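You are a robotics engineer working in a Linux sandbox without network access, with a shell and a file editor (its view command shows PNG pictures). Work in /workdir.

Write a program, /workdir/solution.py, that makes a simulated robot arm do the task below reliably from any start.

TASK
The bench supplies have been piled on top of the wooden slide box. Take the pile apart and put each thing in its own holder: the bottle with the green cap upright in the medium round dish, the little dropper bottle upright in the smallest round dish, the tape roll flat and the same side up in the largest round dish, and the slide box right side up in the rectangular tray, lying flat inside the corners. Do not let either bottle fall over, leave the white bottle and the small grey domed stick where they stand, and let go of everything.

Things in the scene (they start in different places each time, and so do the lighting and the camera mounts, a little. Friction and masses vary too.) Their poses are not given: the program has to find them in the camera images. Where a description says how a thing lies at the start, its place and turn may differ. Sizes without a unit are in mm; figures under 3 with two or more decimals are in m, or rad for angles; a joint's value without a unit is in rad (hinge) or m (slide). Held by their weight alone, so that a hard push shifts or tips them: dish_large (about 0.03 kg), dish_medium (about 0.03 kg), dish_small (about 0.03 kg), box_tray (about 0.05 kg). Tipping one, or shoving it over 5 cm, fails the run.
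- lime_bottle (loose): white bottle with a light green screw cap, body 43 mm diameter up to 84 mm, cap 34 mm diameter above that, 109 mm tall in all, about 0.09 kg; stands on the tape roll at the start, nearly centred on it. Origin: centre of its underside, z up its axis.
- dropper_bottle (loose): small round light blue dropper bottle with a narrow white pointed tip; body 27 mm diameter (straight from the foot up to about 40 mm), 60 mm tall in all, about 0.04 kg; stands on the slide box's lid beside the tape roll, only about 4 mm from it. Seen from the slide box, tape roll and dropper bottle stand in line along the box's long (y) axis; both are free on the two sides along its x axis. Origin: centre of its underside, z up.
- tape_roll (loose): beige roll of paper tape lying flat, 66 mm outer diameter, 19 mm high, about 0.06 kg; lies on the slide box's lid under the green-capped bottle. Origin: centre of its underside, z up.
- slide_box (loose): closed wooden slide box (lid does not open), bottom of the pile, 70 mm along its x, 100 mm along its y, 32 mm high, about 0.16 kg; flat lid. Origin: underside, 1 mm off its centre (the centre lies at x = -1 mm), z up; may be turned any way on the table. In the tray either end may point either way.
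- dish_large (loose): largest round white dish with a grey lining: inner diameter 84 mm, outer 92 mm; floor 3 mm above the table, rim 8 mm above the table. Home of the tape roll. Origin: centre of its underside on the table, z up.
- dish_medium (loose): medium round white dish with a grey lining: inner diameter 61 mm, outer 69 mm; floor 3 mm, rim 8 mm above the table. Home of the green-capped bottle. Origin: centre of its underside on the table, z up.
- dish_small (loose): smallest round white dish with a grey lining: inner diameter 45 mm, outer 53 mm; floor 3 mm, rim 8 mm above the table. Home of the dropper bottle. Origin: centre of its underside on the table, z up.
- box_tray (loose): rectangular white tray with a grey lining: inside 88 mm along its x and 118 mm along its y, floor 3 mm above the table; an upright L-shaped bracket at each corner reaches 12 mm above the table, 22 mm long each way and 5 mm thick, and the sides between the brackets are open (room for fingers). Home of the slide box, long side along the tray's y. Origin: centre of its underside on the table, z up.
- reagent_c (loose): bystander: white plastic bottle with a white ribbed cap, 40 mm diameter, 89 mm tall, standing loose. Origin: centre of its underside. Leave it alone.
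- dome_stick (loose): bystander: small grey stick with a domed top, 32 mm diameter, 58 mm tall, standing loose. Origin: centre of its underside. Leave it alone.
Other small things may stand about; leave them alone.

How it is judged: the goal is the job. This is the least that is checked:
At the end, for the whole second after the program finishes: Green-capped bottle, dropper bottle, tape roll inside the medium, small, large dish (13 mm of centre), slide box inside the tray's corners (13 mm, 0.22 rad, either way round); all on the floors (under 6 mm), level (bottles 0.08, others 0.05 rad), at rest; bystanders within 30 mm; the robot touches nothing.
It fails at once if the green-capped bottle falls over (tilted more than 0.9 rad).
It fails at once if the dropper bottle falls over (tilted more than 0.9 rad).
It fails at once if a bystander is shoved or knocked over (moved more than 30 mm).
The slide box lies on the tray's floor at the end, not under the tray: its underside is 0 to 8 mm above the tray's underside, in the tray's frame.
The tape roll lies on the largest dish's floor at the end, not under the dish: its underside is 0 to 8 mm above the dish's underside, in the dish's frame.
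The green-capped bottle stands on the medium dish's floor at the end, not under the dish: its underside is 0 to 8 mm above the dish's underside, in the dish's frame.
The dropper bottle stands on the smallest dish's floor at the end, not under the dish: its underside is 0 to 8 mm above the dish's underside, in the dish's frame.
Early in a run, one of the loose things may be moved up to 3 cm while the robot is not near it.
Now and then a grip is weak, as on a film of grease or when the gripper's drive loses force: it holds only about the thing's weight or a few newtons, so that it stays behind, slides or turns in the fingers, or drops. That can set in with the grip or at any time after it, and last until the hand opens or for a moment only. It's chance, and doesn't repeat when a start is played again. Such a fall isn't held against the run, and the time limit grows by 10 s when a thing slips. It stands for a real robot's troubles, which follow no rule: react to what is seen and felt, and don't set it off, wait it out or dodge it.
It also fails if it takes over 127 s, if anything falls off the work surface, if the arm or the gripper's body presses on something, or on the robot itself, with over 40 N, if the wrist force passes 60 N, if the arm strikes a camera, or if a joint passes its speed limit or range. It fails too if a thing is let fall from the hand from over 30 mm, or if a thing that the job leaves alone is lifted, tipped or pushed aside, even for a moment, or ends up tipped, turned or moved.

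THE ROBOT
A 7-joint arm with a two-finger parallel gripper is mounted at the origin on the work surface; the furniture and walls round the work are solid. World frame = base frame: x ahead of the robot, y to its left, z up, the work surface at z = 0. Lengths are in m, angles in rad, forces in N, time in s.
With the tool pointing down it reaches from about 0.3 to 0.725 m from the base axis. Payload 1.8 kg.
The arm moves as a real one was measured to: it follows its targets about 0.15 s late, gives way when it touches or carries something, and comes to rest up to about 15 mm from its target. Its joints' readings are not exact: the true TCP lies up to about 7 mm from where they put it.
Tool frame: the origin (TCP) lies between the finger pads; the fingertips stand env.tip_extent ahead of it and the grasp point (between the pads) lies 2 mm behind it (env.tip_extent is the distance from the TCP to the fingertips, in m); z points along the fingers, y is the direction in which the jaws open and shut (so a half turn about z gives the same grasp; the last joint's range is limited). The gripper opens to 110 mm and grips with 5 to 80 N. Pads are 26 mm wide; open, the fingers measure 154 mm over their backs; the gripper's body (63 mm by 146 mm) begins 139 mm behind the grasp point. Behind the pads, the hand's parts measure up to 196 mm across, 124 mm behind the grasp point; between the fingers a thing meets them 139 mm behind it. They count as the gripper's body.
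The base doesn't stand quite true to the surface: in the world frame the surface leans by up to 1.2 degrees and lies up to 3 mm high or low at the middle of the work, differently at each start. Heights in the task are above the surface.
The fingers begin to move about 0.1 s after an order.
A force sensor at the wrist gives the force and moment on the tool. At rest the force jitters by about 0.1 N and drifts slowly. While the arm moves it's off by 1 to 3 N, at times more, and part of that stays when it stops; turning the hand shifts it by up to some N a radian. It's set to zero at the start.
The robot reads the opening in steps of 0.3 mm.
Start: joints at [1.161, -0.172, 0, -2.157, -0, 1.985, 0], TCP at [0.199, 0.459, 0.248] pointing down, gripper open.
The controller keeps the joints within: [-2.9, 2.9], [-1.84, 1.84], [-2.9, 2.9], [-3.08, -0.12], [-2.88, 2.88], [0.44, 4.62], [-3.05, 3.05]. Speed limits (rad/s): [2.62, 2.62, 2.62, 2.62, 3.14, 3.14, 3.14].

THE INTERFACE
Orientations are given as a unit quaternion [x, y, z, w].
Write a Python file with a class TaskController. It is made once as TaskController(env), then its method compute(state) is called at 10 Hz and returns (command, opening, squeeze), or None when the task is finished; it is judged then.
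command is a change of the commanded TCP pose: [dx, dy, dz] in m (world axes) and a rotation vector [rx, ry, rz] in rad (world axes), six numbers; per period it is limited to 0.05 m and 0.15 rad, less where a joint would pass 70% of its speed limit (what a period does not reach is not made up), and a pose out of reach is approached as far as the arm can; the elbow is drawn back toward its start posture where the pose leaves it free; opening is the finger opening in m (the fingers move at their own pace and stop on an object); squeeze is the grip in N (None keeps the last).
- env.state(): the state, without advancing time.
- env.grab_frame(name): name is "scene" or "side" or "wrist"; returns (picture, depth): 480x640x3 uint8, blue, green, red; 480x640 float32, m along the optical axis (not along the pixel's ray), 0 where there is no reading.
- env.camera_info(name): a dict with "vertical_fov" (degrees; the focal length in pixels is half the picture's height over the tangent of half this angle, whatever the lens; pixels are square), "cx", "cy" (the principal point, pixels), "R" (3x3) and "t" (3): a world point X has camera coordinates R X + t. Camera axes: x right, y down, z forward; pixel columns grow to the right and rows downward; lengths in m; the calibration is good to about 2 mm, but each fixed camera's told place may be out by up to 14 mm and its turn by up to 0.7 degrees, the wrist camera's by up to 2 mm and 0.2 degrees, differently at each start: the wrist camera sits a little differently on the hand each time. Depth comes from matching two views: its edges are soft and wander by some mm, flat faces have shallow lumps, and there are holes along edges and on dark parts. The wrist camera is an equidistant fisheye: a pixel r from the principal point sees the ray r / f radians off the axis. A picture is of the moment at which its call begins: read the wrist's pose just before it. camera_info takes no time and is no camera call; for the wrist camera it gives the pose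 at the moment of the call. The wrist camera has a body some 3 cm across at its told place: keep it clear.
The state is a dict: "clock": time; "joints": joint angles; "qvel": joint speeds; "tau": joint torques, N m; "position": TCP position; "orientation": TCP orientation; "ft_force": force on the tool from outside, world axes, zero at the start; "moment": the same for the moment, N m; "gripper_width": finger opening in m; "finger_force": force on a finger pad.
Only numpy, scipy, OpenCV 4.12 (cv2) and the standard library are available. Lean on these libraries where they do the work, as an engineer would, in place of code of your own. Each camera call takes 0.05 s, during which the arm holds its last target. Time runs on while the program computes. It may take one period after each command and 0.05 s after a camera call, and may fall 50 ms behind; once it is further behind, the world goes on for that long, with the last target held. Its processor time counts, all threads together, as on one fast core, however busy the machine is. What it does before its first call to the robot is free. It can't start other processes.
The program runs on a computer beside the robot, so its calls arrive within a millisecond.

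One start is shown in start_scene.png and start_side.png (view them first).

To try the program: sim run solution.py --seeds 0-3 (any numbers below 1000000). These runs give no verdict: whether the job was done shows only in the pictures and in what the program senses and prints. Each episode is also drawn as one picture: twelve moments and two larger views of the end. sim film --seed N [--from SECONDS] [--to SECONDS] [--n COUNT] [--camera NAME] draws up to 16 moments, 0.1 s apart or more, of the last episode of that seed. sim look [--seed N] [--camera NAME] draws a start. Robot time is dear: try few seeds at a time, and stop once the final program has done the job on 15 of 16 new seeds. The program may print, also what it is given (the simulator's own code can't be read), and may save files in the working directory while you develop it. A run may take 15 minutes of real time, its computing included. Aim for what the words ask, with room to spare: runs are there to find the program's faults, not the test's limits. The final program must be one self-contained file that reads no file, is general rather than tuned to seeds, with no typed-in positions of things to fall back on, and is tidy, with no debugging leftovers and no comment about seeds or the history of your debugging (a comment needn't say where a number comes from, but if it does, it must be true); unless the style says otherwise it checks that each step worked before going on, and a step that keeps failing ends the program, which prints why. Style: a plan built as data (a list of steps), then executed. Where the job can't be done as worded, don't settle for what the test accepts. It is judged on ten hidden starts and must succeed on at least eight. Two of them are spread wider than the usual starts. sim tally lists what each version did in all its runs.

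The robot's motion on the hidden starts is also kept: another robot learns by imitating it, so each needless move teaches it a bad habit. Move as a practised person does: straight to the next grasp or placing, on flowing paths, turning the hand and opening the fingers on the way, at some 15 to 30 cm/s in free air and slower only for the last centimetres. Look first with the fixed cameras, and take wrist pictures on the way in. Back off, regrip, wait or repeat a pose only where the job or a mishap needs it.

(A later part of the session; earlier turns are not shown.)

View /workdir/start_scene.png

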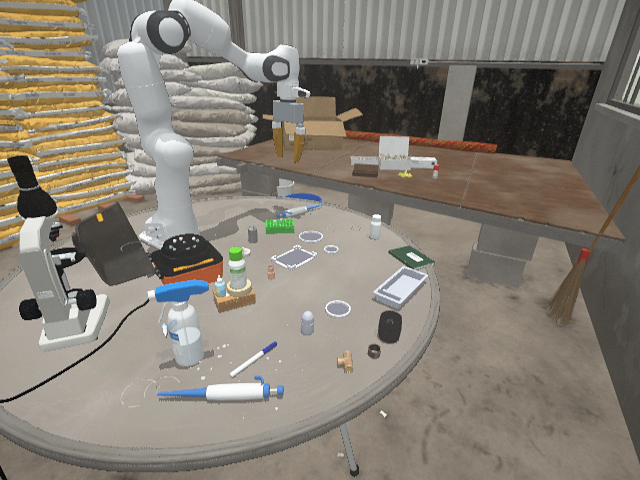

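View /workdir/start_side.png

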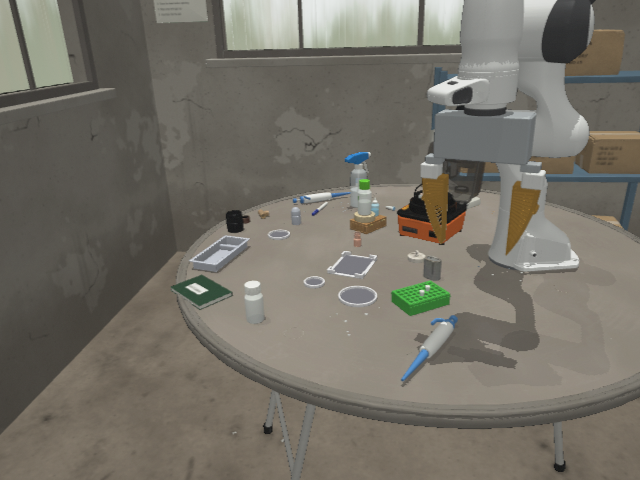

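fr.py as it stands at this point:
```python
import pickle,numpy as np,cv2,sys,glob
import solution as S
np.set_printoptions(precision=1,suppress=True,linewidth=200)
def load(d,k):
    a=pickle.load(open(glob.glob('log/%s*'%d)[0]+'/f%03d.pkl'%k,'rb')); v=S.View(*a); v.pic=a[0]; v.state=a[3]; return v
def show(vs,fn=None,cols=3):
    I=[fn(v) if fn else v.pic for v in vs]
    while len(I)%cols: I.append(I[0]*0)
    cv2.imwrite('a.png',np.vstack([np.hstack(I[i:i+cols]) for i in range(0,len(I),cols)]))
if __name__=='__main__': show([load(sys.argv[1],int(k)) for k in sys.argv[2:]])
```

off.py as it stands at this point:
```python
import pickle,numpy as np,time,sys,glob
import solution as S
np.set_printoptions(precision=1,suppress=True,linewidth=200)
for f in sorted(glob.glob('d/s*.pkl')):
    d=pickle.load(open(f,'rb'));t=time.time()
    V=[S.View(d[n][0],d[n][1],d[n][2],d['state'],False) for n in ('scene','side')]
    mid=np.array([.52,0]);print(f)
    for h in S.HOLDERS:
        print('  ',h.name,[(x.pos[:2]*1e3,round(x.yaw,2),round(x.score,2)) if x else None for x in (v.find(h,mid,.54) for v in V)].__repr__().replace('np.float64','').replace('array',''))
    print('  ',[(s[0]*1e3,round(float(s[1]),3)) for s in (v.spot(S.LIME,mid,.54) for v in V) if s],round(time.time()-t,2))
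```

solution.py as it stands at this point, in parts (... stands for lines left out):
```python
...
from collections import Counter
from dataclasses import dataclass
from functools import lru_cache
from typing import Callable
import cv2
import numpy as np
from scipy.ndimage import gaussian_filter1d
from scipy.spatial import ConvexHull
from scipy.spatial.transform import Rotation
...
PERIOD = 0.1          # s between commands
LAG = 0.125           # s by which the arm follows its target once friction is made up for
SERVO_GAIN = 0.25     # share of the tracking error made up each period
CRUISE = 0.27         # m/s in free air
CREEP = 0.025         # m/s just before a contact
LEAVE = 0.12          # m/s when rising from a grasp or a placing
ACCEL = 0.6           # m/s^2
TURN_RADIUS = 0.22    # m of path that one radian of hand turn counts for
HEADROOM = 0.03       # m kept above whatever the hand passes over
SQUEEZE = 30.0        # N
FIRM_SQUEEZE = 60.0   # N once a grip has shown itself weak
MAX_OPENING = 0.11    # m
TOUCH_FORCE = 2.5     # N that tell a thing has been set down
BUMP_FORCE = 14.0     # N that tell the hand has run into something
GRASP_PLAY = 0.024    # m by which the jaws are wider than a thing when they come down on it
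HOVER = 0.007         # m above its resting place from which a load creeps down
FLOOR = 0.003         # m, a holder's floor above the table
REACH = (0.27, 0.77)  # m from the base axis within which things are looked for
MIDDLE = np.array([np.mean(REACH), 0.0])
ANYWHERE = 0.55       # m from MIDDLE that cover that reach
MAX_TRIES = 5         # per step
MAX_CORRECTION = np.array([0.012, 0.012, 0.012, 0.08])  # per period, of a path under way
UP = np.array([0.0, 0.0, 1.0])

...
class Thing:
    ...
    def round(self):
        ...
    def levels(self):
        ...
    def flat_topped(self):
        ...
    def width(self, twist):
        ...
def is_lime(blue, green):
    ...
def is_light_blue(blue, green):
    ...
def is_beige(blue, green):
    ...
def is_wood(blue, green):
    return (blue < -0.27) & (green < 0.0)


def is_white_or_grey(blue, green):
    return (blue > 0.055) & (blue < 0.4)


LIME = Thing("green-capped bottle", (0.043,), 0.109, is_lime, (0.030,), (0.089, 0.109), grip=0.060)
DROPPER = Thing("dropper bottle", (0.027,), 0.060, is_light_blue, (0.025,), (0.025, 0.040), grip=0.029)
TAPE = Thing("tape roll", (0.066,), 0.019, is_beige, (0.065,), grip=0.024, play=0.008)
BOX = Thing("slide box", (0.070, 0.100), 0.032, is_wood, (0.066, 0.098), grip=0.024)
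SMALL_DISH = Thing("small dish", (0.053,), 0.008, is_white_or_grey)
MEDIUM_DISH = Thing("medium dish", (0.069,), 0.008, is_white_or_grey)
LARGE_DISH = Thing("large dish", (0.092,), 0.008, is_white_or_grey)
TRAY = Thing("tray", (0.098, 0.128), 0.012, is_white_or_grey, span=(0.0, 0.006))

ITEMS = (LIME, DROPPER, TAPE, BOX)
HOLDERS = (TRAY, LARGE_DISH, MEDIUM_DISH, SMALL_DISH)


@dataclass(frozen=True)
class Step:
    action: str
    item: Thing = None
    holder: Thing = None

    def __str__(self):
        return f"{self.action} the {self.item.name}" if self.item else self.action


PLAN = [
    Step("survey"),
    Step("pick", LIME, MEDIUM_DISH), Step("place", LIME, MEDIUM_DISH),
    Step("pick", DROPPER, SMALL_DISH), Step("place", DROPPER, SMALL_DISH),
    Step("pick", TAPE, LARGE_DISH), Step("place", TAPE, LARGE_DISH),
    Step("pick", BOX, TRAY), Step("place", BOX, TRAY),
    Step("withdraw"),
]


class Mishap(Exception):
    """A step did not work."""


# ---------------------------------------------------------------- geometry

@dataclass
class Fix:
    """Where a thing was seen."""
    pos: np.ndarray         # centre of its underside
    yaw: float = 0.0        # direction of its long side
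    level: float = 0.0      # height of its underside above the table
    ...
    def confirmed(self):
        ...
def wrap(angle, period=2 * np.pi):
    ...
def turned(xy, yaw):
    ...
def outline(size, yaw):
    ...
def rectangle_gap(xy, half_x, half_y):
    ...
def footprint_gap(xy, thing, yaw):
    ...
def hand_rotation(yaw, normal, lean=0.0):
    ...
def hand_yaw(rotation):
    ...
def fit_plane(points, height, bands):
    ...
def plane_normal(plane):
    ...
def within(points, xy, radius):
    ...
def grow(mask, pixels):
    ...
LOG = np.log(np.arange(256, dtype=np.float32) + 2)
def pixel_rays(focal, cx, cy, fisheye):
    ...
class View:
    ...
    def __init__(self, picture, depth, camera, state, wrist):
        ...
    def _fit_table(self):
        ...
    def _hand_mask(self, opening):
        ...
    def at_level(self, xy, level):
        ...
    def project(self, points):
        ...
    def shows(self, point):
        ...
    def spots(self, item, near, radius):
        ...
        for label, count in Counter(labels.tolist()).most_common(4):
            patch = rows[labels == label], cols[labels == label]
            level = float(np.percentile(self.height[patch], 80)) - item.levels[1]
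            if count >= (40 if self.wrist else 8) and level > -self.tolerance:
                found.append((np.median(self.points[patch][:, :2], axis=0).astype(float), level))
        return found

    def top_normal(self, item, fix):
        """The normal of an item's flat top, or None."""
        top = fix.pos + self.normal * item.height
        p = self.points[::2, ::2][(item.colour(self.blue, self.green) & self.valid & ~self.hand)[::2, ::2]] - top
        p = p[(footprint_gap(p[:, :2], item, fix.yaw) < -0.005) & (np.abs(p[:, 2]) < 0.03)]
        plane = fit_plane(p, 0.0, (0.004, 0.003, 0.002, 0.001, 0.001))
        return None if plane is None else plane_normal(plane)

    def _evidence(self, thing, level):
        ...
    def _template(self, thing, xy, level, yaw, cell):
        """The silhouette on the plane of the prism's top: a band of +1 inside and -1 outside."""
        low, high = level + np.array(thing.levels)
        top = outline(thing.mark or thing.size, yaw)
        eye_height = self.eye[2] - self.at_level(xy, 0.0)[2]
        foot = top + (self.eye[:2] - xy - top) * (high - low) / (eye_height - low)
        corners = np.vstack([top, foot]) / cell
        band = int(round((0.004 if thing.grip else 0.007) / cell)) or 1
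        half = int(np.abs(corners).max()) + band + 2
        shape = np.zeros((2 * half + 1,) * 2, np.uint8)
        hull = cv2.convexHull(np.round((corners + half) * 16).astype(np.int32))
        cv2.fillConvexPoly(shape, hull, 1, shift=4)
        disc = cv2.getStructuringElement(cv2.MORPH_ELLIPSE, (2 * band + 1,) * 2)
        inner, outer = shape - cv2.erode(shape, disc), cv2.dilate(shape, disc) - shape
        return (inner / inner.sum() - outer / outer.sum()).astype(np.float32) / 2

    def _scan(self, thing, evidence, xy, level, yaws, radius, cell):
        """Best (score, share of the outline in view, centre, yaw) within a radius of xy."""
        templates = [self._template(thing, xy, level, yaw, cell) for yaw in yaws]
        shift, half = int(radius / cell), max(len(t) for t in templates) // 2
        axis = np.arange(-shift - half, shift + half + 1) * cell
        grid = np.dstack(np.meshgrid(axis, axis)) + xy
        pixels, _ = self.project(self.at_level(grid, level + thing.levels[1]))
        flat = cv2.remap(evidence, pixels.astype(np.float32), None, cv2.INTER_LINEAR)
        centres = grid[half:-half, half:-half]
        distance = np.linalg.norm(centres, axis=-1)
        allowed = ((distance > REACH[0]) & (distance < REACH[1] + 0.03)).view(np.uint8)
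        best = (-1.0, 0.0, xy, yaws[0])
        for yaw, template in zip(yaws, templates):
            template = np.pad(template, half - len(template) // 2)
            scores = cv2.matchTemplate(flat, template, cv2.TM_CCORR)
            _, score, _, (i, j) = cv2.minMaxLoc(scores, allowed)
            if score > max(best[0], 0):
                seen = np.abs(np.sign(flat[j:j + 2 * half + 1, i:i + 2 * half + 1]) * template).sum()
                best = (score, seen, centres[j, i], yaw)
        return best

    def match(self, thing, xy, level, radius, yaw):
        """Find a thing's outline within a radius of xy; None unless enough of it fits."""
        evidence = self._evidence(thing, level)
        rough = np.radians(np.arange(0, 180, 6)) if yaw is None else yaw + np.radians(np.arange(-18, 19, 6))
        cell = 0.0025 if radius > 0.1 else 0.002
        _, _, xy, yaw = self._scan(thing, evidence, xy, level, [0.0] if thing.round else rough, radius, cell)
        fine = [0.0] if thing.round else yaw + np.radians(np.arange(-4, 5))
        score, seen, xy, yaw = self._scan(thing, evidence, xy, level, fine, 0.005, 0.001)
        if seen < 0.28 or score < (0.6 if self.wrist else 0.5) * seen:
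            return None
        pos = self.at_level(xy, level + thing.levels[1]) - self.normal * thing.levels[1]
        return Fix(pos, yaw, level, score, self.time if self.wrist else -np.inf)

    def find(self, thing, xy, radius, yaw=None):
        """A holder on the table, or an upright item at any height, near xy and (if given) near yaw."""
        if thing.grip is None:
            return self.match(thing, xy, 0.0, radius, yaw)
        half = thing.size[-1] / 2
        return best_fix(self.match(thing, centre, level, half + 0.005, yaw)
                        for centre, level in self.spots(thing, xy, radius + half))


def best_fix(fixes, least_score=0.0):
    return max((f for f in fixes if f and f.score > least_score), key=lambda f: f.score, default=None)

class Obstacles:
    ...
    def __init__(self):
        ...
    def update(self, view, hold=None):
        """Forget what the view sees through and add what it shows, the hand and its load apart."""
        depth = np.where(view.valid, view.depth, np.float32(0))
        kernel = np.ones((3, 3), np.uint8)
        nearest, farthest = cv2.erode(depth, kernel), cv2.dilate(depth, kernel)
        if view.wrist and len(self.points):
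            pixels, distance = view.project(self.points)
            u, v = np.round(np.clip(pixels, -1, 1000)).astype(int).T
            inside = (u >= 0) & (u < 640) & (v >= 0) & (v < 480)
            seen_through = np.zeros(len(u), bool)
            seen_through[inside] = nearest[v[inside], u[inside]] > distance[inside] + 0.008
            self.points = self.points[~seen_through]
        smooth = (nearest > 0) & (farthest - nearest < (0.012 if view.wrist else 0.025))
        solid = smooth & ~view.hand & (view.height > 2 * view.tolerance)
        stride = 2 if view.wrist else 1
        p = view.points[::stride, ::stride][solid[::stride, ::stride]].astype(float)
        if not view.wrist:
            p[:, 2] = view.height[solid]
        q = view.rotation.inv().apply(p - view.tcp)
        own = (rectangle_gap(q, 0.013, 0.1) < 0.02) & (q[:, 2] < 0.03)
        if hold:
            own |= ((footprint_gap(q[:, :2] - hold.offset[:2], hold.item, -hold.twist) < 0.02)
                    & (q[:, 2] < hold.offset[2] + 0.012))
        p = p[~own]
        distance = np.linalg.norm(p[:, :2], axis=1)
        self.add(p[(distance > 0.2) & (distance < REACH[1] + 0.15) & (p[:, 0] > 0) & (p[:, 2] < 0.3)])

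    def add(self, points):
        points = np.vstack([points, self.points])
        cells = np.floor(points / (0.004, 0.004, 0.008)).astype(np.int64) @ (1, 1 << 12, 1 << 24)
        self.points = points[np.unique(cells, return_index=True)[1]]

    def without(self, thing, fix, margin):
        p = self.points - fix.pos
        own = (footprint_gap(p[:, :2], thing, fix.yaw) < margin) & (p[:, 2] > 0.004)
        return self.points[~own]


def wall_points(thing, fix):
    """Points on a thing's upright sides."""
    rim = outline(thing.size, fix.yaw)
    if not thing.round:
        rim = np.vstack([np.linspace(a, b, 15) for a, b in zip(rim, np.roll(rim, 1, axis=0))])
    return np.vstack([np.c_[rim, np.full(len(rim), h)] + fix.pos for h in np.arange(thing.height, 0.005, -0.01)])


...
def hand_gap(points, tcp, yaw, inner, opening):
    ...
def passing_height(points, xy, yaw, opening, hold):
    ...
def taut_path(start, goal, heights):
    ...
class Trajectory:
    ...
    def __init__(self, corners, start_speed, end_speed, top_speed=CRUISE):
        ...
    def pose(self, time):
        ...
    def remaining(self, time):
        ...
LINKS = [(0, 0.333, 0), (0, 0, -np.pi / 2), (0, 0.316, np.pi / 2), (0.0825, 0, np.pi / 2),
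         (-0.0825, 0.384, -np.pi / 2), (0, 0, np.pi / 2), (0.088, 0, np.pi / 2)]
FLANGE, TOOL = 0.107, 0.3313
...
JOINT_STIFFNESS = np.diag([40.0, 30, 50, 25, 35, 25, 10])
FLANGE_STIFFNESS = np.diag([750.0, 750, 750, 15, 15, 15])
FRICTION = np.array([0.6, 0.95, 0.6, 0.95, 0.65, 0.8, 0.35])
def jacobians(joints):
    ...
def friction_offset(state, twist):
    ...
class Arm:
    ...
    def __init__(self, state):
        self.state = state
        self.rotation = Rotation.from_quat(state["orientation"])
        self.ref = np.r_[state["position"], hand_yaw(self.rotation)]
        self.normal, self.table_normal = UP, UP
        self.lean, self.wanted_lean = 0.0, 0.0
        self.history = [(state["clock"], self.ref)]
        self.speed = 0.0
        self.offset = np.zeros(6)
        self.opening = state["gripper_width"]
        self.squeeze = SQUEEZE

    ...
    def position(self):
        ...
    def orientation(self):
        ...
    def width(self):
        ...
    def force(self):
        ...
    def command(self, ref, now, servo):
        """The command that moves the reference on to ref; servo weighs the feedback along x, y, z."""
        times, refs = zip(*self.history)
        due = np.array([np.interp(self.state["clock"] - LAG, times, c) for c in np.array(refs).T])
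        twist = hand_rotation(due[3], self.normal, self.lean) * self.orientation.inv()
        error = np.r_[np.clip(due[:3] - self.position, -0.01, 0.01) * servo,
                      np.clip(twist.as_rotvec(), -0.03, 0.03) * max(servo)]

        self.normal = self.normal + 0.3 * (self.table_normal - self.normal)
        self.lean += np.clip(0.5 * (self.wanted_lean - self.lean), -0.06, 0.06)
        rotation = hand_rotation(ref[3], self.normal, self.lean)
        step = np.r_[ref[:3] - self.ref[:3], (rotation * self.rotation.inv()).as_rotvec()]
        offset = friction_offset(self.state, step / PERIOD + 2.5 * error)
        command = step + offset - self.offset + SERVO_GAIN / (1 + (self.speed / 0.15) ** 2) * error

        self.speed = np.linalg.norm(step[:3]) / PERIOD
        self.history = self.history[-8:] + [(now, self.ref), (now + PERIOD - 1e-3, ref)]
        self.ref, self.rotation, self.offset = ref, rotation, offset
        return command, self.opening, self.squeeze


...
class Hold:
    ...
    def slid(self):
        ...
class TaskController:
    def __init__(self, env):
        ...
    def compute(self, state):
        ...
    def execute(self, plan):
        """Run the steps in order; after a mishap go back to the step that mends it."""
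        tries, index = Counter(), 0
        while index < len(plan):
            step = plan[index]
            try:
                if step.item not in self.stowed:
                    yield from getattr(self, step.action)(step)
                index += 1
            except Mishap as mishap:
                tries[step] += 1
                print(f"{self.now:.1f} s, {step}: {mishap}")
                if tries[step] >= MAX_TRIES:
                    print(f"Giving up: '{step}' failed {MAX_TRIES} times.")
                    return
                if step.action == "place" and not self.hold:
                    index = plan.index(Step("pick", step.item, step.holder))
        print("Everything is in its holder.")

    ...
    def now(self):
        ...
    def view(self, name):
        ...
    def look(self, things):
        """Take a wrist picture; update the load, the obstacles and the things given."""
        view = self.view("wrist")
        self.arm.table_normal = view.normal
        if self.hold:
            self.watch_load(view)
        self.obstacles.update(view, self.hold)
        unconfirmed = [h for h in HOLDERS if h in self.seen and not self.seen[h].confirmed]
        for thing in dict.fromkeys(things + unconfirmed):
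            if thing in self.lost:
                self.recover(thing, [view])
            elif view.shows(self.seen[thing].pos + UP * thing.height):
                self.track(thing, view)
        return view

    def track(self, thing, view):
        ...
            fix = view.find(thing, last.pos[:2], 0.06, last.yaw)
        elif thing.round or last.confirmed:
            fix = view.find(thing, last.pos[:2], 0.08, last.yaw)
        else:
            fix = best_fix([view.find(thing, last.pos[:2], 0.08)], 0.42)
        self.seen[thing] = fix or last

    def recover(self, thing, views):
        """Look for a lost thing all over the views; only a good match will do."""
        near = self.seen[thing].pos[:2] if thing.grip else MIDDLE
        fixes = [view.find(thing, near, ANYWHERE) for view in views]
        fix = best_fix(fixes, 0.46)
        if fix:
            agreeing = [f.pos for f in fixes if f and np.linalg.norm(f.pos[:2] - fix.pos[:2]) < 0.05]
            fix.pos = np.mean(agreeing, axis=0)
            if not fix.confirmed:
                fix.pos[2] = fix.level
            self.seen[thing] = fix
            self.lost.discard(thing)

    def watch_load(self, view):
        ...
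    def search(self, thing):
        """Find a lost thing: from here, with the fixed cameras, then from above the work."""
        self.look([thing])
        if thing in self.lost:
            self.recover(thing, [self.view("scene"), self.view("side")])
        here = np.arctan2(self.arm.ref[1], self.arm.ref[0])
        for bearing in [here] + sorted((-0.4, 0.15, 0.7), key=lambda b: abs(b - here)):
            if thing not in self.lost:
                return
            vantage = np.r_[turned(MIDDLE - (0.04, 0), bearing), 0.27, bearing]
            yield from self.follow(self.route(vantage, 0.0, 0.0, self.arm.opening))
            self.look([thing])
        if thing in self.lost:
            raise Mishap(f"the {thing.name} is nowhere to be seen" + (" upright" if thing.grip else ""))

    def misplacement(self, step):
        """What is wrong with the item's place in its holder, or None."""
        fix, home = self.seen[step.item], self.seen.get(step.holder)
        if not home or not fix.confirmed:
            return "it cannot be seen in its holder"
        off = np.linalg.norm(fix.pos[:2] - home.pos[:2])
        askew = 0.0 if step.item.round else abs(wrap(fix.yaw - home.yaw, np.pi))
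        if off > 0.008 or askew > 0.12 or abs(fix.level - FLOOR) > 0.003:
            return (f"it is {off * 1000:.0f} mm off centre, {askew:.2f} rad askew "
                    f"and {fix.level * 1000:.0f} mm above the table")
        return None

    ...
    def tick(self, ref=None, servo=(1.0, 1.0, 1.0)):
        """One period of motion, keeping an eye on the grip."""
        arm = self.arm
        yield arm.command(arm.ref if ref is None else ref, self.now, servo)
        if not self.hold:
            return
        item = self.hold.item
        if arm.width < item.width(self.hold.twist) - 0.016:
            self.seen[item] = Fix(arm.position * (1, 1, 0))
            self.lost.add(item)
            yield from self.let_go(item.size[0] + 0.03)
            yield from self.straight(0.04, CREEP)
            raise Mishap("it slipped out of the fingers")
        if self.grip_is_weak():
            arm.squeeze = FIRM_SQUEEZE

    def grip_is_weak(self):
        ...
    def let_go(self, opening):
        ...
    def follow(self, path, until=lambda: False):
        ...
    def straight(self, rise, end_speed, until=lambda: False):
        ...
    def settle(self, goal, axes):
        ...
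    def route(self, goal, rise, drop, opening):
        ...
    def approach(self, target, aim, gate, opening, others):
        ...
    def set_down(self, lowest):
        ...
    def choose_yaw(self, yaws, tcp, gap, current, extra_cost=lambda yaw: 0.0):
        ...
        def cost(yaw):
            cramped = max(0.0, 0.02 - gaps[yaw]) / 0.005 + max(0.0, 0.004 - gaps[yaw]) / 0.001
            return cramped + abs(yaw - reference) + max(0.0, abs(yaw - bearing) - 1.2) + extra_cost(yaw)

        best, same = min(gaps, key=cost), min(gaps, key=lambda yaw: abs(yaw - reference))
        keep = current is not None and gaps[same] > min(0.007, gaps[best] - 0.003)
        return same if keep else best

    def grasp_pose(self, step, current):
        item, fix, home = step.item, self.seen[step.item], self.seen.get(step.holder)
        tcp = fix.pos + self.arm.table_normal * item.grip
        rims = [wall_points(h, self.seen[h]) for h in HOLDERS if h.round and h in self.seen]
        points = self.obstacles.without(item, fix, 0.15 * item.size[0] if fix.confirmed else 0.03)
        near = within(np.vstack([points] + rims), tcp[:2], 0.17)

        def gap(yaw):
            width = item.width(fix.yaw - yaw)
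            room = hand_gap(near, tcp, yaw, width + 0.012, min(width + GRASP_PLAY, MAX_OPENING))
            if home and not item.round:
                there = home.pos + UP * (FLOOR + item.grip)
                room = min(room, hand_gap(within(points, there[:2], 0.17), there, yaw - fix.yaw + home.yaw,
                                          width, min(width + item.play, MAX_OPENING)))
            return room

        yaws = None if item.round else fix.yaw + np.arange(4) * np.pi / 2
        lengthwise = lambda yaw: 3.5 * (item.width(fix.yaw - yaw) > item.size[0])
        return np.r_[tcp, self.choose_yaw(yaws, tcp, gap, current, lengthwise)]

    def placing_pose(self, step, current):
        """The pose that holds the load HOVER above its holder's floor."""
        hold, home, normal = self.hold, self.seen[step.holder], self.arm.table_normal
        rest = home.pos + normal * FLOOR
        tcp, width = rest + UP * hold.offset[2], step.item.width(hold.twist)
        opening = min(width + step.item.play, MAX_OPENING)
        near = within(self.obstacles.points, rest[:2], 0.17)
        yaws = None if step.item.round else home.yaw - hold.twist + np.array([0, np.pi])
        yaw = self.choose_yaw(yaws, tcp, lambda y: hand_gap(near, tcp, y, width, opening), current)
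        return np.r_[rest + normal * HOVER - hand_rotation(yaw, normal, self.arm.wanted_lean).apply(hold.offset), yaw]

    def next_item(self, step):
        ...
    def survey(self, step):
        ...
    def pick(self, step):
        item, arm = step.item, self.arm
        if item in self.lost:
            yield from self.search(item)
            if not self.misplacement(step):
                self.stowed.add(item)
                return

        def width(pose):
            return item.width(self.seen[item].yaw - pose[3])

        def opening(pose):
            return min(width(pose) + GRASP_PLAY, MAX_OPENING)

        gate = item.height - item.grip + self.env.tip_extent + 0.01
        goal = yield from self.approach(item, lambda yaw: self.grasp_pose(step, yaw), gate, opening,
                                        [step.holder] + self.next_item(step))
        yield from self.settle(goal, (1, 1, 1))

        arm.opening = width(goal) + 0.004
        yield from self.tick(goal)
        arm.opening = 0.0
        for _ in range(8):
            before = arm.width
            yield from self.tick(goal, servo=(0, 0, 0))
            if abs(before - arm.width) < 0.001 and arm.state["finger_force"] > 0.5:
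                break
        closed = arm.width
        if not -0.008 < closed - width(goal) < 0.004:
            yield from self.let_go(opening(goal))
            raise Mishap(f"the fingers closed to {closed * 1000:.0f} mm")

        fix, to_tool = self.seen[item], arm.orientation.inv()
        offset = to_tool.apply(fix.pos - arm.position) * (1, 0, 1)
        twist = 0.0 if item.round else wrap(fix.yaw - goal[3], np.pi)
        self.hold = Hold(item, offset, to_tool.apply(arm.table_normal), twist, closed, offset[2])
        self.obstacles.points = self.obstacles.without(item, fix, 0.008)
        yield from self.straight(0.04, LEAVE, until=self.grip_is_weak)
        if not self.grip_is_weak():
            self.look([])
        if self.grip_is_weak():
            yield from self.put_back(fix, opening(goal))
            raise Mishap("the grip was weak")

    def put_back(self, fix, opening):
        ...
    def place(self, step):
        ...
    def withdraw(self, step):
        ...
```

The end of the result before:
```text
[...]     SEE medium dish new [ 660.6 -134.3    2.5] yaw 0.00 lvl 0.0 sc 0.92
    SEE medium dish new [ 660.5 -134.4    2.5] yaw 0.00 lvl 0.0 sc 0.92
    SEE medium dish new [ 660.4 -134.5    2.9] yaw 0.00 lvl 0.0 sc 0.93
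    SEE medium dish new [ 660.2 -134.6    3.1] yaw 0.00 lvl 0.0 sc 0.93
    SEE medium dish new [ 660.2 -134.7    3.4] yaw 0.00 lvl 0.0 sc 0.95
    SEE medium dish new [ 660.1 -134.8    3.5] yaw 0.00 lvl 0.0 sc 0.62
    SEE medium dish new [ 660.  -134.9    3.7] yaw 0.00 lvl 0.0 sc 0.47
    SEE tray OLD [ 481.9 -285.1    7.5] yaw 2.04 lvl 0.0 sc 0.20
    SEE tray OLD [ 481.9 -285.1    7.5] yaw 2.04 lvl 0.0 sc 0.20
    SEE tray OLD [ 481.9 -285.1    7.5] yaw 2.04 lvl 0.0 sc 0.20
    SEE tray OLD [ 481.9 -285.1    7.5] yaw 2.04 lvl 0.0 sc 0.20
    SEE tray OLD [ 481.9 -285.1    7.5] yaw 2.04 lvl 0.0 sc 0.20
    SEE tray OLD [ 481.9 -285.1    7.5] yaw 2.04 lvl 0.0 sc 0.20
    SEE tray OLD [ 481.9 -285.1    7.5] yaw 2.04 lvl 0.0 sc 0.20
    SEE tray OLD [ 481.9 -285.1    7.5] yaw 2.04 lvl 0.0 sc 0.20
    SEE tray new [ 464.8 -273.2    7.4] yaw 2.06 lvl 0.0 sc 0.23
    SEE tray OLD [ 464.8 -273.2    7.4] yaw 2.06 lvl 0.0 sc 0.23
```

```bash
cd /workdir; python3 - <<'E'
s=open('solution.py').read()
def R(a,b):
    global s
    assert s.count(a)==1,a
    s=s.replace(a,b)
def B(a,b,new):
    global s
    i=s.index(a); j=s.index(b,i) if b else len(s)
    s=s[:i]+new+s[j:]
R("""        return (inner / inner.sum() - outer / outer.sum()).astype(np.float32) / 2
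""","""        return (inner / inner.sum() - outer / outer.sum()).astype(np.float32)
""")
B("    def _scan(self","    def find(self",'''    def _scan(self, thing, evidence, xy, level, yaws, radius, cell, combine):
        """The best-fitting centre within a radius of xy, its yaw, and the weighted evidence there.

        combine joins how well the band inside and the band outside the outline each fit."""
        templates = [self._template(thing, xy, level, yaw, cell) for yaw in yaws]
        shift, half = int(radius / cell), max(len(t) for t in templates) // 2
        axis = np.arange(-shift - half, shift + half + 1) * cell
        grid = np.dstack(np.meshgrid(axis, axis)) + xy
        pixels, _ = self.project(self.at_level(grid, level + thing.levels[1]))
        flat = cv2.remap(evidence, pixels.astype(np.float32), None, cv2.INTER_LINEAR)
        centres = grid[half:-half, half:-half]
        distance = np.linalg.norm(centres, axis=-1)
        out_of_reach = (distance < REACH[0]) | (distance > REACH[1])
        results = []
        for yaw, template in zip(yaws, templates):
            template = np.pad(template, half - len(template) // 2)
            scores = combine(*(cv2.matchTemplate(flat, band, cv2.TM_CCORR)
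                               for band in (np.maximum(template, 0), np.minimum(template, 0))))
            scores[out_of_reach] = -2
            _, score, _, (i, j) = cv2.minMaxLoc(scores)
            results.append((score, centres[j, i], yaw, flat[j:j + 2 * half + 1, i:i + 2 * half + 1], template))
        return max(results, key=lambda result: result[0])

    def match(self, thing, xy, level, radius, yaw):
        """Find a thing's outline within a radius of xy; None unless enough of it shows and fits."""
        evidence = self._evidence(thing, level)
        yaws = np.radians(np.arange(0, 180, 6)) if yaw is None else yaw + np.radians(np.arange(-18, 19, 6))
        cell = 0.003 if radius > 0.1 else 0.002
        score, xy, yaw, _, _ = self._scan(thing, evidence, xy, level, [0.0] if thing.round else yaws,
                                          radius, cell, np.minimum)
        if score < 0.1:
            return None
        yaws = [0.0] if thing.round else yaw + np.radians(np.arange(-4, 5))
        _, xy, yaw, patch, template = self._scan(thing, evidence, xy, level, yaws, 0.006, 0.001, np.add)
        fit = patch * template
        inside, outside = fit[template > 0].sum(), fit[template < 0].sum()
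        agreement = (inside + outside) / np.abs(template[patch != 0]).sum()
        if min(inside, outside) < 0.17 or agreement < (0.6 if self.wrist else 0.5):
            return None
        pos = self.at_level(xy, level + thing.levels[1]) - self.normal * thing.levels[1]
        return Fix(pos, yaw, level, (inside + outside) / 2, self.time if self.wrist else -np.inf)

''')
R('"""The best-fitting centre within a radius of xy, its yaw, and the weighted evidence there.','"""The best (score, centre, yaw, evidence there, template) within a radius of xy.')
R("REACH = (0.27, 0.77)","REACH = (0.26, 0.78)")
R("(view.height > 2 * view.tolerance)","(view.height > np.maximum(0.009, 0.02 * depth))")
B("        unconfirmed = [h","    def track",'''        waiting = [s.holder for s in PLAN if s.action == "place" and s.item not in self.stowed]
        for thing in dict.fromkeys(things + waiting):
            if thing not in self.lost:
                self.track(thing, view, 0.0 if thing in things else 0.55)
            elif thing in things:
                self.recover(thing, [view])
        return view

''')
B("    def track","    def recover",'''    def track(self, thing, view, least_score):
        """Update a thing's fix.  A part of a rectangle fits two ways, so a known yaw is relied on."""
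        last = self.seen[thing]
        if not view.shows(last.pos + UP * thing.height):
            return
        yaw = last.yaw
        if thing.grip and not thing.round and not last.confirmed:
            yaw, least_score = None, 0.42
        fix = view.find(thing, last.pos[:2], 0.08 if thing.grip else 0.06, yaw)
        self.seen[thing] = best_fix([fix], least_score) or last

''')
B("        here = np.arctan2","    def misplacement",'''        here = np.arctan2(self.arm.ref[1], self.arm.ref[0])
        vantages = [np.r_[self.arm.ref[:2], 0.2, self.arm.ref[3]]] if thing.grip else []
        vantages += [np.r_[turned(MIDDLE - (0.04, 0), bearing), 0.27, bearing]
                     for bearing in sorted((-0.4, 0.15, 0.7), key=lambda b: abs(b - here))]
        for vantage in vantages:
            if thing not in self.lost:
                return
            yield from self.follow(self.route(vantage, 0.0, 0.0, self.arm.opening))
            self.look([thing])
        if thing in self.lost:
            raise Hopeless(f"the {thing.name} is nowhere to be seen" + (" upright" if thing.grip else ""))

''')
R('''    """A step did not work."""
''','''    """A step did not work."""


class Hopeless(Mishap):
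    """A step did not work, and trying it again would not help."""
''')
R("""                if tries[step] >= MAX_TRIES:
                    print(f"Giving up: '{step}' failed {MAX_TRIES} times.")""","""                if tries[step] >= MAX_TRIES or isinstance(mishap, Hopeless):
                    print(f"Giving up on '{step}' after {tries[step]} failure(s): {mishap}")""")
R("arm.width < item.width(self.hold.twist) - 0.016:","arm.width < 0.003:")
R("""        command = step + offset - self.offset + SERVO_GAIN / (1 + (self.speed / 0.15) ** 2) * error
""","""        # Along an axis on which the arm is moving fast the error is mostly lag, so it is trusted less.
        self.pace = np.maximum(np.abs(step) / PERIOD / np.repeat([0.07, 0.3], 3), 0.5 * self.pace)
        command = step + offset - self.offset + SERVO_GAIN / (1 + self.pace ** 2) * error
""")
R("        self.offset = np.zeros(6)\n","        self.pace, self.offset = np.zeros(6), np.zeros(6)\n")
open('solution.py','w').write(s)
E
cat > off.py <<'E'
import pickle,numpy as np,time,sys,glob
import solution as S
from fr import load
np.set_printoptions(precision=0,suppress=True,linewidth=200)
for d in sorted(glob.glob('log/*')):
    t=time.time();V=[load(d[4:],k) for k in (0,1)];o=[]
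    for h in S.HOLDERS:
        F=[v.find(h,S.MIDDLE,.55) for v in V]
        o.append('/'.join('%.2f'%f.score if f else '----' for f in F)+('!' if all(F) and np.linalg.norm(F[0].pos[:2]-F[1].pos[:2])>.05 else ' '))
    print(d,*o,[[round(l,3) for c,l in v.spots(S.LIME,S.MIDDLE,.55)] for v in V],round(time.time()-t,2))
E
python3 off.py
t(){ (cat solution.py devtail.py; echo "$2"; cat inj.py) > dev_$1.py; sim run dev_$1.py --seeds $1 | cut -c1-150; }
t 21 "HIDE=[];WRONG=[TRAY];FAULTS={TAPE:('weak',4)}" &
t 22 "HIDE=[];WRONG=[SMALL_DISH];FAULTS={TAPE:(4,1),BOX:(2,24)}" & wait
```

```text
log/0fc338 0.63/0.52  0.50/----  0.80/----  0.38/0.69! [[0.042], [0.05]] 0.38
log/155880 0.53/0.46  0.59/----  0.49/0.78  0.36/----  [[0.049], [0.047]] 0.32
log/25b31a 0.38/0.51! 0.79/0.27! 0.60/----  0.40/----  [[0.047], [0.047]] 0.32
log/2e53c2 0.53/0.44  0.75/0.76  0.60/0.75  0.66/----  [[0.048], [0.042]] 0.32
log/408189 0.62/0.64  0.62/----  0.77/0.76  0.38/0.73! [[0.048], [0.049]] 0.32
log/48e9df 0.67/----  0.74/----  0.77/0.39! 0.35/----  [[0.042], [0.05]] 0.33
log/51a4f0 0.56/0.58  0.65/0.27! 0.79/0.74  0.74/0.23! [[0.048], [0.046]] 0.33
log/58a04a 0.63/0.29  0.79/0.71  0.73/0.69  0.37/0.76! [[0.047], [0.049]] 0.32
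log/5ead55 0.38/----  0.71/0.29! 0.76/----  0.36/----  [[0.046], [0.048]] 0.33
log/7057fc 0.61/0.54  0.63/----  0.81/0.72  0.77/0.76  [[0.053], [0.041]] 0.33
log/a20951 0.66/0.50  0.65/0.22! 0.72/0.25! 0.75/----  [[0.051], [0.038]] 0.32
log/c4d5e7 0.63/----  0.80/0.73  0.74/0.77  0.66/----  [[0.048], [0.043]] 0.31
log/d356a9 0.38/----  0.70/----  ----/----  0.37/----  [[0.048], [0.045]] 0.33
log/f142c1 0.54/----  0.74/----  0.78/0.74  0.36/0.28  [[0.049], [0.046]] 0.32
log/f14434 0.67/0.54  0.72/0.79  0.81/0.71  0.67/----  [[0.048], [0.046]] 0.33
log/fa1391 0.63/0.58  0.70/0.41  0.80/0.73  0.73/0.48  [[0.042], [0.05]] 0.33
seed 22: ran (36.73 s, 2.03 s of it while the program computed)
  peaks (forces smoothed over 0.04 s; joint_speed as a share of its limit): {'wrist_N': 11.57, 'joint_speed': 0.41}
  printed:
    LOG log/0fc338
    7.8 placed green-capped bottle off 0.8 lvl 3.4 dyaw 0.000 | pick: gap 1000 routes 1 top 247 tw 0.0 | place: gap 1000 routes 1 top 170
    17.2 placed dropper bottle off 1.4 lvl 2.7 dyaw 0.000 | pick: gap 11 routes 1 top 159 tw 0.0 | place: gap 27 routes 2 top 154
    22.0 INJECT tape roll [538.  254.2  52.4]
    22.8 s, pick the tape roll: the grip was weak
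    27.9 placed tape roll off 3.0 lvl 3.5 dyaw 0.000 | pick: gap 113 routes 1 top 81 tw 0.0 | place: gap -8 routes 1 top 112
    34.0 INJECT slide box [430.6 114.2  27. ]
    34.8 placed slide box off 0.3 lvl 4.0 dyaw -0.017 | pick: gap 30 routes 1 top 92 tw -0.0 | place: gap 29 routes 1 top 91
    Everything is in its holder.
seed 22 drawn, picture: /workdir/pics/film_37_22.png
1 run
seed 21: ran (48.84 s, 2.24 s of it while the program computed)
  peaks (forces smoothed over 0.04 s; joint_speed as a share of its limit): {'wrist_N': 6.46, 'joint_speed': 0.35}
  printed:
    LOG log/f14434
    5.6 s, pick the green-capped bottle: the grip was weak
    9.5 placed green-capped bottle off 0.8 lvl 3.5 dyaw 0.000 | pick: gap 123 routes 1 top 121 tw 0.0 | place: gap 110 routes 1 top 175
    18.5 placed dropper bottle off 2.9 lvl 2.5 dyaw 0.000 | pick: gap 10 routes 1 top 163 tw 0.0 | place: gap 46 routes 1 top 145
    25.6 s, pick the tape roll: the grip was weak
    31.2 placed tape roll off 1.5 lvl 3.5 dyaw 0.000 | pick: gap 30 routes 1 top 64 tw 0.0 | place: gap 34 routes 1 top 142
    40.3 s, place the slide box: the tray is not where it was expected
    46.9 placed slide box off 2.7 lvl 4.1 dyaw 0.017 | pick: gap -22 routes 1 top 142 tw 0.0 | place: gap 29 routes 2 top 247
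    Everything is in its holder.
seed 21 drawn, picture: /workdir/pics/film_38_21.png
1 run
```

```bash
cd /workdir; python3 - <<'E'
s=open('solution.py').read()
def R(a,b):
    global s
    assert s.count(a)==1,a
    s=s.replace(a,b)
def B(a,b,new):
    global s
    i=s.index(a); j=s.index(b,i) if b else len(s)
    s=s[:i]+new+s[j:]
B("    def _scan(self","    def find(self",'''    def _scan(self, thing, evidence, xy, level, yaws, radius, cell):
        """Best (score, share of the outline in view, centre, yaw) within a radius of xy, or None.

        Both bands must fit in part: bare table alone would satisfy the outer one."""
        templates = [self._template(thing, xy, level, yaw, cell) for yaw in yaws]
        shift, half = int(radius / cell), max(len(t) for t in templates) // 2
        axis = np.arange(-shift - half, shift + half + 1) * cell
        grid = np.dstack(np.meshgrid(axis, axis)) + xy
        pixels, _ = self.project(self.at_level(grid, level + thing.levels[1]))
        flat = cv2.remap(evidence, pixels.astype(np.float32), None, cv2.INTER_LINEAR)
        centres = grid[half:-half, half:-half]
        distance = np.linalg.norm(centres, axis=-1)
        in_reach = (distance > REACH[0]) & (distance < REACH[1])
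        best = None
        for yaw, template in zip(yaws, templates):
            template = np.pad(template, half - len(template) // 2)
            inner, outer = (cv2.matchTemplate(flat, band, cv2.TM_CCORR)
                            for band in (np.maximum(template, 0), np.minimum(template, 0)))
            scores = np.where(in_reach & (np.minimum(inner, outer) > 0.15), (inner + outer) / 2, 0)
            _, score, _, (i, j) = cv2.minMaxLoc(scores)
            if score > (best[0] if best else 0):
                seen = np.abs(template[flat[j:j + 2 * half + 1, i:i + 2 * half + 1] != 0]).sum() / 2
                best = (score, seen, centres[j, i], yaw)
        return best

    def match(self, thing, xy, level, radius, yaw):
        """Find a thing's outline within a radius of xy; None unless enough of it shows and fits."""
        evidence = self._evidence(thing, level)
        yaws = np.radians(np.arange(0, 180, 6)) if yaw is None else yaw + np.radians(np.arange(-18, 19, 6))
        for cell in (0.0025 if radius > 0.1 else 0.002, 0.001):
            best = self._scan(thing, evidence, xy, level, [0.0] if thing.round else yaws, radius, cell)
            if not best:
                return None
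            score, seen, xy, yaw = best
            radius, yaws = 0.005, yaw + np.radians(np.arange(-4, 5))
        if seen < 0.28 or score < (0.6 if self.wrist else 0.5) * seen:
            return None
        pos = self.at_level(xy, level + thing.levels[1]) - self.normal * thing.levels[1]
        return Fix(pos, yaw, level, score, self.time if self.wrist else -np.inf)

''')
R("near = within(self.obstacles.points, rest[:2], 0.17)","near = self.around(step.holder)")
R("hand_gap(within(points, there[:2], 0.17), there,","hand_gap(near_home, there,")
R("        near = within(np.vstack([points] + rims), tcp[:2], 0.17)\n","""        near = within(np.vstack([points] + rims), tcp[:2], 0.17)
        near_home = outside(self.around(step.holder), item, fix, 0.01) if home else None
""")
B("    def without(self","def wall_points",'''
def outside(points, thing, fix, margin):
    """The points that do not belong to a thing."""
    p = points - fix.pos
    return points[(footprint_gap(p[:, :2], thing, fix.yaw) > margin) | (p[:, 2] < 0.004)]


''')
s=s.replace("self.obstacles.without(","outside(self.obstacles.points, ")
R("    def grasp_pose(self",'''    def around(self, holder):
        """The obstacles that stand near a holder."""
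        home = self.seen[holder]
        return outside(within(self.obstacles.points, home.pos[:2], 0.17), holder, home, 0.004)

    def grasp_pose(self''')
open('solution.py','w').write(s)
E
python3 off.py; grep -B8 -A12 -m1 -E 'ff (1[0-9]|[1-9])\.' log/f144*/log.txt | cut -c1-130
```

```text
log/0fc338 0.63/0.53  0.50/0.83  0.80/0.35  0.83/0.69  [[0.042], [0.05]] 0.79
log/155880 0.53/0.46  0.59/----  0.49/0.78  0.77/0.57  [[0.049], [0.047]] 0.78
log/25b31a 0.54/0.51  0.79/----  0.60/----  0.75/0.63  [[0.047], [0.047]] 0.75
log/2e53c2 0.53/0.40  0.75/0.75  0.60/0.76  0.66/0.82  [[0.048], [0.042]] 0.77
log/408189 0.62/0.64  0.62/0.79  0.77/0.75  0.78/0.73  [[0.048], [0.049]] 0.8
log/48e9df 0.66/----  0.74/0.74  0.77/0.71  0.80/0.61  [[0.042], [0.05]] 0.77
log/51a4f0 0.56/0.59  0.65/----  0.79/0.74  0.74/0.78  [[0.048], [0.046]] 0.76
log/58a04a 0.63/0.29  0.80/0.71  0.74/0.69  0.79/0.76  [[0.047], [0.049]] 0.78
log/5ead55 0.64/----  0.71/0.71  0.76/0.68  0.58/----  [[0.046], [0.048]] 0.8
log/7057fc 0.62/0.55  0.64/0.82  0.81/0.72  0.77/0.76  [[0.053], [0.041]] 0.82
log/a20951 0.66/0.50  0.66/0.61  0.71/0.26! 0.75/0.76  [[0.051], [0.038]] 0.77
log/c4d5e7 0.64/----  0.79/0.73  0.74/0.77  0.68/0.82  [[0.048], [0.043]] 0.79
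log/d356a9 0.59/----  0.70/0.71  0.34/----  0.78/0.63  [[0.048], [0.045]] 0.78
log/f142c1 0.54/0.52  0.74/0.74  0.78/0.74  0.74/0.74  [[0.049], [0.046]] 0.76
log/f14434 0.67/0.63  0.72/0.79  0.81/0.71  0.67/0.81  [[0.048], [0.046]] 0.79
log/fa1391 0.64/0.58  0.70/0.41  0.80/0.73  0.74/----  [[0.042], [0.05]] 0.79
4.48 ref [ 482.8 -251.5  125.3] 1.16 err [ 1.1 -3.2  0.6] tilt [-7. 18.  2.] F [ 0.9 -1.1 -1.1] w 66.9 ff 0.0
4.58 ref [ 482.8 -251.5  121.4] 1.16 err [ 1.1 -3.   0.4] tilt [-4. 10. -1.] F [-0.2  0.3  0.2] w 66.9 ff 0.0
4.68 ref [ 482.8 -251.5  118.3] 1.16 err [ 0.7 -2.9  0.8] tilt [-4.  4. -2.] F [-0.2  0.5 -0.7] w 66.9 ff 0.0
4.78 ref [ 482.8 -251.5  118.3] 1.16 err [ 0.4 -1.8 -0.8] tilt [-2. -1. -2.] F [ 0.5 -0.4  0.1] w 66.9 ff 0.0
4.88 ref [ 482.8 -251.5  118.3] 1.16 err [-0.3  0.1 -1.2] tilt [ 2. -1. -1.] F [-0.1  0.9 -0.3] w 66.9 ff 0.0
4.98 ref [ 482.8 -251.5  118.3] 1.16 err [ 0.7  1.2 -0. ] tilt [ 4. -5.  0.] F [0.1 0.4 0.3] w 51.0 ff 0.0
5.08 ref [ 482.8 -251.5  118.3] 1.16 err [1.3 1.8 0.8] tilt [ 7. -8.  1.] F [ 0.2  0.2 -0.8] w 40.5 ff 30.0
5.18 ref [ 482.8 -251.5  118.3] 1.16 err [1.3 2.  0.5] tilt [ 8. -8.  1.] F [0.  0.1 0.3] w 40.5 ff 30.0
5.28 ref [ 482.9 -251.5  121.4] 1.16 err [ 1.2  2.  -2.6] tilt [ 8. -8.  2.] F [ 0.4 -0.   0.3] w 41.8 ff 7.5
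5.38 ref [ 482.9 -251.5  121.4] 1.16 err [ 1.3  1.8 -2.1] tilt [ 8. -8.  5.] F [-0.2  0.2 -0.3] w 41.8 ff 6.9
5.48 ref [ 482.9 -251.5  121.4] 1.16 err [ 1.7  1.6 -0.9] tilt [  7. -10.   7.] F [0.3 0.9 0.3] w 61.4 ff 0.0
5.58 ref [ 482.9 -251.5  121.4] 1.16 err [ 1.8  1.3 -0.2] tilt [  6. -11.   8.] F [0.1 0.4 0.3] w 66.3 ff 0.0
STEP pick the green-capped bottle
    YAW 1.16 gap 120.9
    ROUTE top 121 T 0.1
  FRAME 7 wrist 5.58
    SEE green-capped bottle new [ 483.2 -251.1   59. ] yaw 0.00 lvl 52.1 sc 0.88
    SEE medium dish new [ 659.7 -134.     3. ] yaw 0.00 lvl 0.0 sc 0.91
    SEE dropper bottle OLD [ 438.6 -275.2   38.9] yaw 0.00 lvl 31.7 sc 0.60
    cpu 0.053 obst 14191
    YAW 1.16 gap 122.5
```

```bash
cd /workdir; python3 - <<'E'
from fr import *
np.set_printoptions(precision=3)
I=[]
for d,h,xy in (('15',S.LARGE_DISH,(.467,.457)),('d3',S.MEDIUM_DISH,(.509,.38)),('5e',S.SMALL_DISH,(.416,.425))):
    v=load(d,1);e=v._evidence(h,0)
    print(v._scan(h,e,S.MIDDLE,0,[0.],.55,.0025),v._scan(h,e,np.array(xy),0,[0.],.05,.0025),v._scan(h,e,np.array(xy),0,[0.],.005,.001))
    I.append(np.vstack([v.pic,cv2.cvtColor(((e+1)*127).astype('u1'),cv2.COLOR_GRAY2BGR)]))
cv2.imwrite('a.png',np.hstack(I))
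E
```

View /workdir/a.png

```text
(0.2841709852218628, np.float32(0.65762365), array([0.285, 0.25 ]), 0.0) (0.7664600610733032, np.float32(0.99857146), array([0.467, 0.46 ]), 0.0) (0.8292944431304932, np.float32(0.9969232), array([0.467, 0.46 ]), 0.0)
(0.3539503216743469, np.float32(0.80504453), array([ 0.453, -0.435]), 0.0) (0.6320949196815491, np.float32(0.996337), array([0.509, 0.383]), 0.0) (0.7694483995437622, np.float32(0.9946764), array([0.508, 0.383]), 0.0)
(0.4472387433052063, np.float32(0.97830415), array([ 0.458, -0.405]), 0.0) (0.6518750786781311, np.float32(0.99043065), array([0.416, 0.425]), 0.0) (0.7262603044509888, np.float32(0.9963783), array([0.416, 0.425]), 0.0)
```

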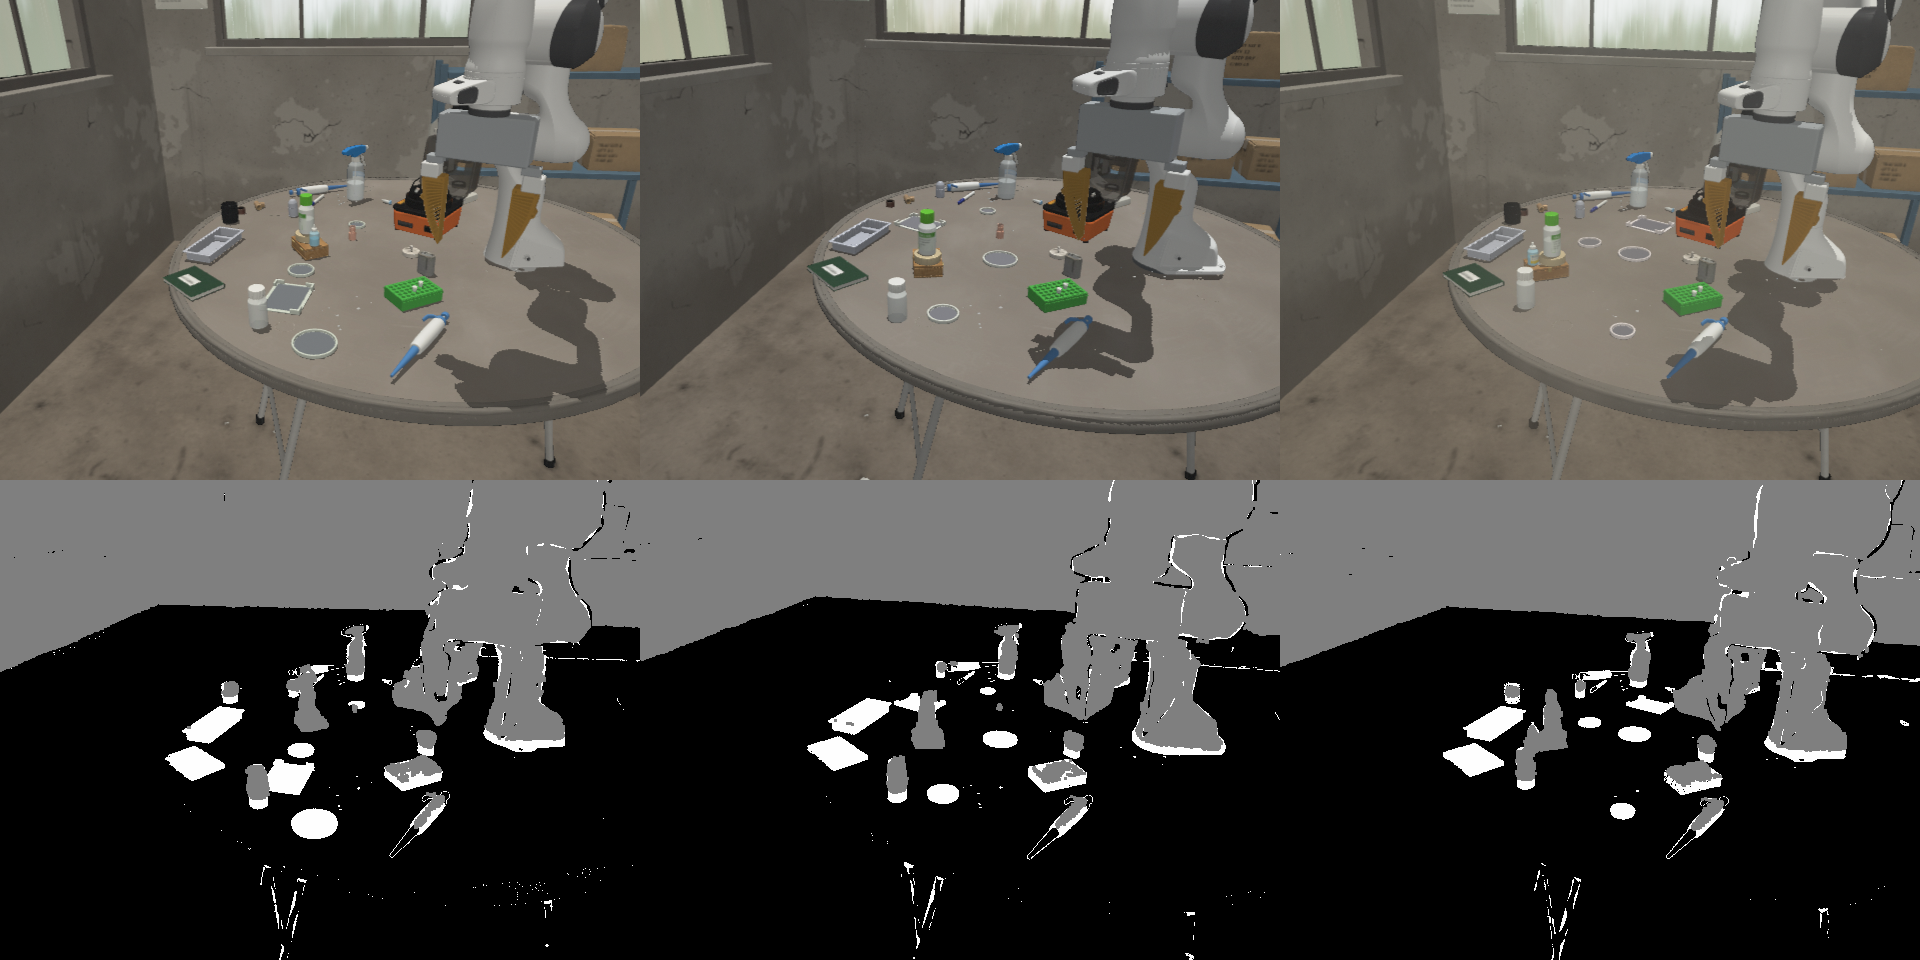

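```bash
cd /workdir; python3 - <<'E'
s=open('solution.py').read()
def R(a,b):
    global s
    assert s.count(a)==1,a
    s=s.replace(a,b)
R("return (blue > 0.055) & (blue < 0.4)","return (blue > 0.06) & (blue < 0.4) & (green < 0.25)")
R("top = outline(thing.mark or thing.size, yaw)","top = outline(np.array(thing.mark or thing.size) - cell, yaw)  # drawing adds half a cell all round")
R("(0.030,), (0.089","(0.031,), (0.089");R("(0.025,), (0.025","(0.026,), (0.025");R("is_beige, (0.065,), ","is_beige, ");R("(0.066, 0.098)","(0.067, 0.099)")
R("(np.minimum(inner, outer) > 0.15)","(np.minimum(inner, outer) > 0.17 - 40 * (cell - 0.001))") if 0 else None
R("""yaws = np.radians(np.arange(0, 180, 6)) if yaw is None else yaw + np.radians(np.arange(-18, 19, 6))
        for cell in (0.0025 if""","""yaws = np.radians(np.arange(0, 180, 9)) if yaw is None else yaw + np.radians(np.arange(-18, 19, 9))
        for cell in (0.003 if""")
R("np.arange(-4, 5))","np.arange(-6, 7, 1.5))")
R("""    def top_normal(""","""    def is_bare(self, thing, fix):
        \"\"\"Whether nothing tall stands on a thing's place.\"\"\"
        tall = self.points[self.valid & (self.height > 0.04)][:, :2] - fix.pos[:2]
        return np.count_nonzero(footprint_gap(tall, thing, fix.yaw) < 0.008) < 25

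    def top_normal(""")
R("""        fix = best_fix(fixes, 0.46)
""","""        fixes = [f for f, view in zip(fixes, views) if f and (thing.grip or view.wrist or view.is_bare(thing, f))]
        fix = best_fix(fixes, 0.46)
""")
R("for f in fixes if f and np.linalg","for f in fixes if np.linalg")
open('solution.py','w').write(s)
E
sed -i "s/'%.2f'%f.score if f else '----' for f in F/'%.2f'%f.score+('' if v.is_bare(h,f) else 'X') if f else '----' for f,v in zip(F,V)/" off.py; python3 off.py
python3 - <<'E'
from fr import *
for d,h,xy in (('d3',S.MEDIUM_DISH,(.453,-.435)),('5e',S.SMALL_DISH,(.458,-.405))):
    v=load(d,1);print(v.is_bare(h,S.Fix(np.r_[xy,0])))
E
```

```text
log/0fc338 0.64/0.56  0.50/0.84  0.81/----  0.85/0.68  [[0.042], [0.05]] 0.39
log/155880 0.55/0.48  0.61/0.85  0.50/0.79  0.78/0.58  [[0.049], [0.047]] 0.35
log/25b31a 0.56/0.50  0.81/----  0.59/----  0.77/0.57  [[0.047], [0.047]] 0.34
log/2e53c2 0.52/0.45  0.78/0.76  0.61/0.76  0.67/0.84  [[0.048], [0.042]] 0.36
log/408189 0.64/0.65  0.63/0.86  0.77/0.76  0.81/0.75  [[0.048], [0.049]] 0.36
log/48e9df 0.69/0.50  0.74/0.75  0.76/0.72  0.80/0.63  [[0.042], [0.05]] 0.37
log/51a4f0 0.57/0.63  0.64/0.85  0.80/0.76  0.75/0.81  [[0.048], [0.046]] 0.36
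log/58a04a 0.62/0.30  0.81/0.72  0.75/0.71  0.79/0.77  [[0.047], [0.049]] 0.36
log/5ead55 0.66/----  0.73/0.67  0.77/0.67  0.61/----  [[0.046], [0.048]] 0.35
log/7057fc 0.62/0.59  0.62/0.84  0.82/0.72  0.77/0.77  [[0.053], [0.041]] 0.36
log/a20951 0.67/0.52  0.65/0.85  0.73/0.77  0.75/0.77  [[0.051], [0.038]] 0.35
log/c4d5e7 0.65/0.53  0.80/0.74  0.74/0.79  0.68/0.86  [[0.048], [0.043]] 0.35
log/d356a9 0.60/----  0.72/0.73  0.32/0.81  0.81/0.62  [[0.048], [0.045]] 0.34
log/f142c1 0.55/0.53  0.75/0.76  0.80/0.74  0.76/0.75  [[0.049], [0.046]] 0.35
log/f14434 0.69/0.66  0.72/0.80  0.82/0.72  0.68/0.85  [[0.048], [0.046]] 0.36
log/fa1391 0.66/0.59  0.70/0.41  0.82/0.74  0.75/0.49  [[0.042], [0.05]] 0.37
False
False
```

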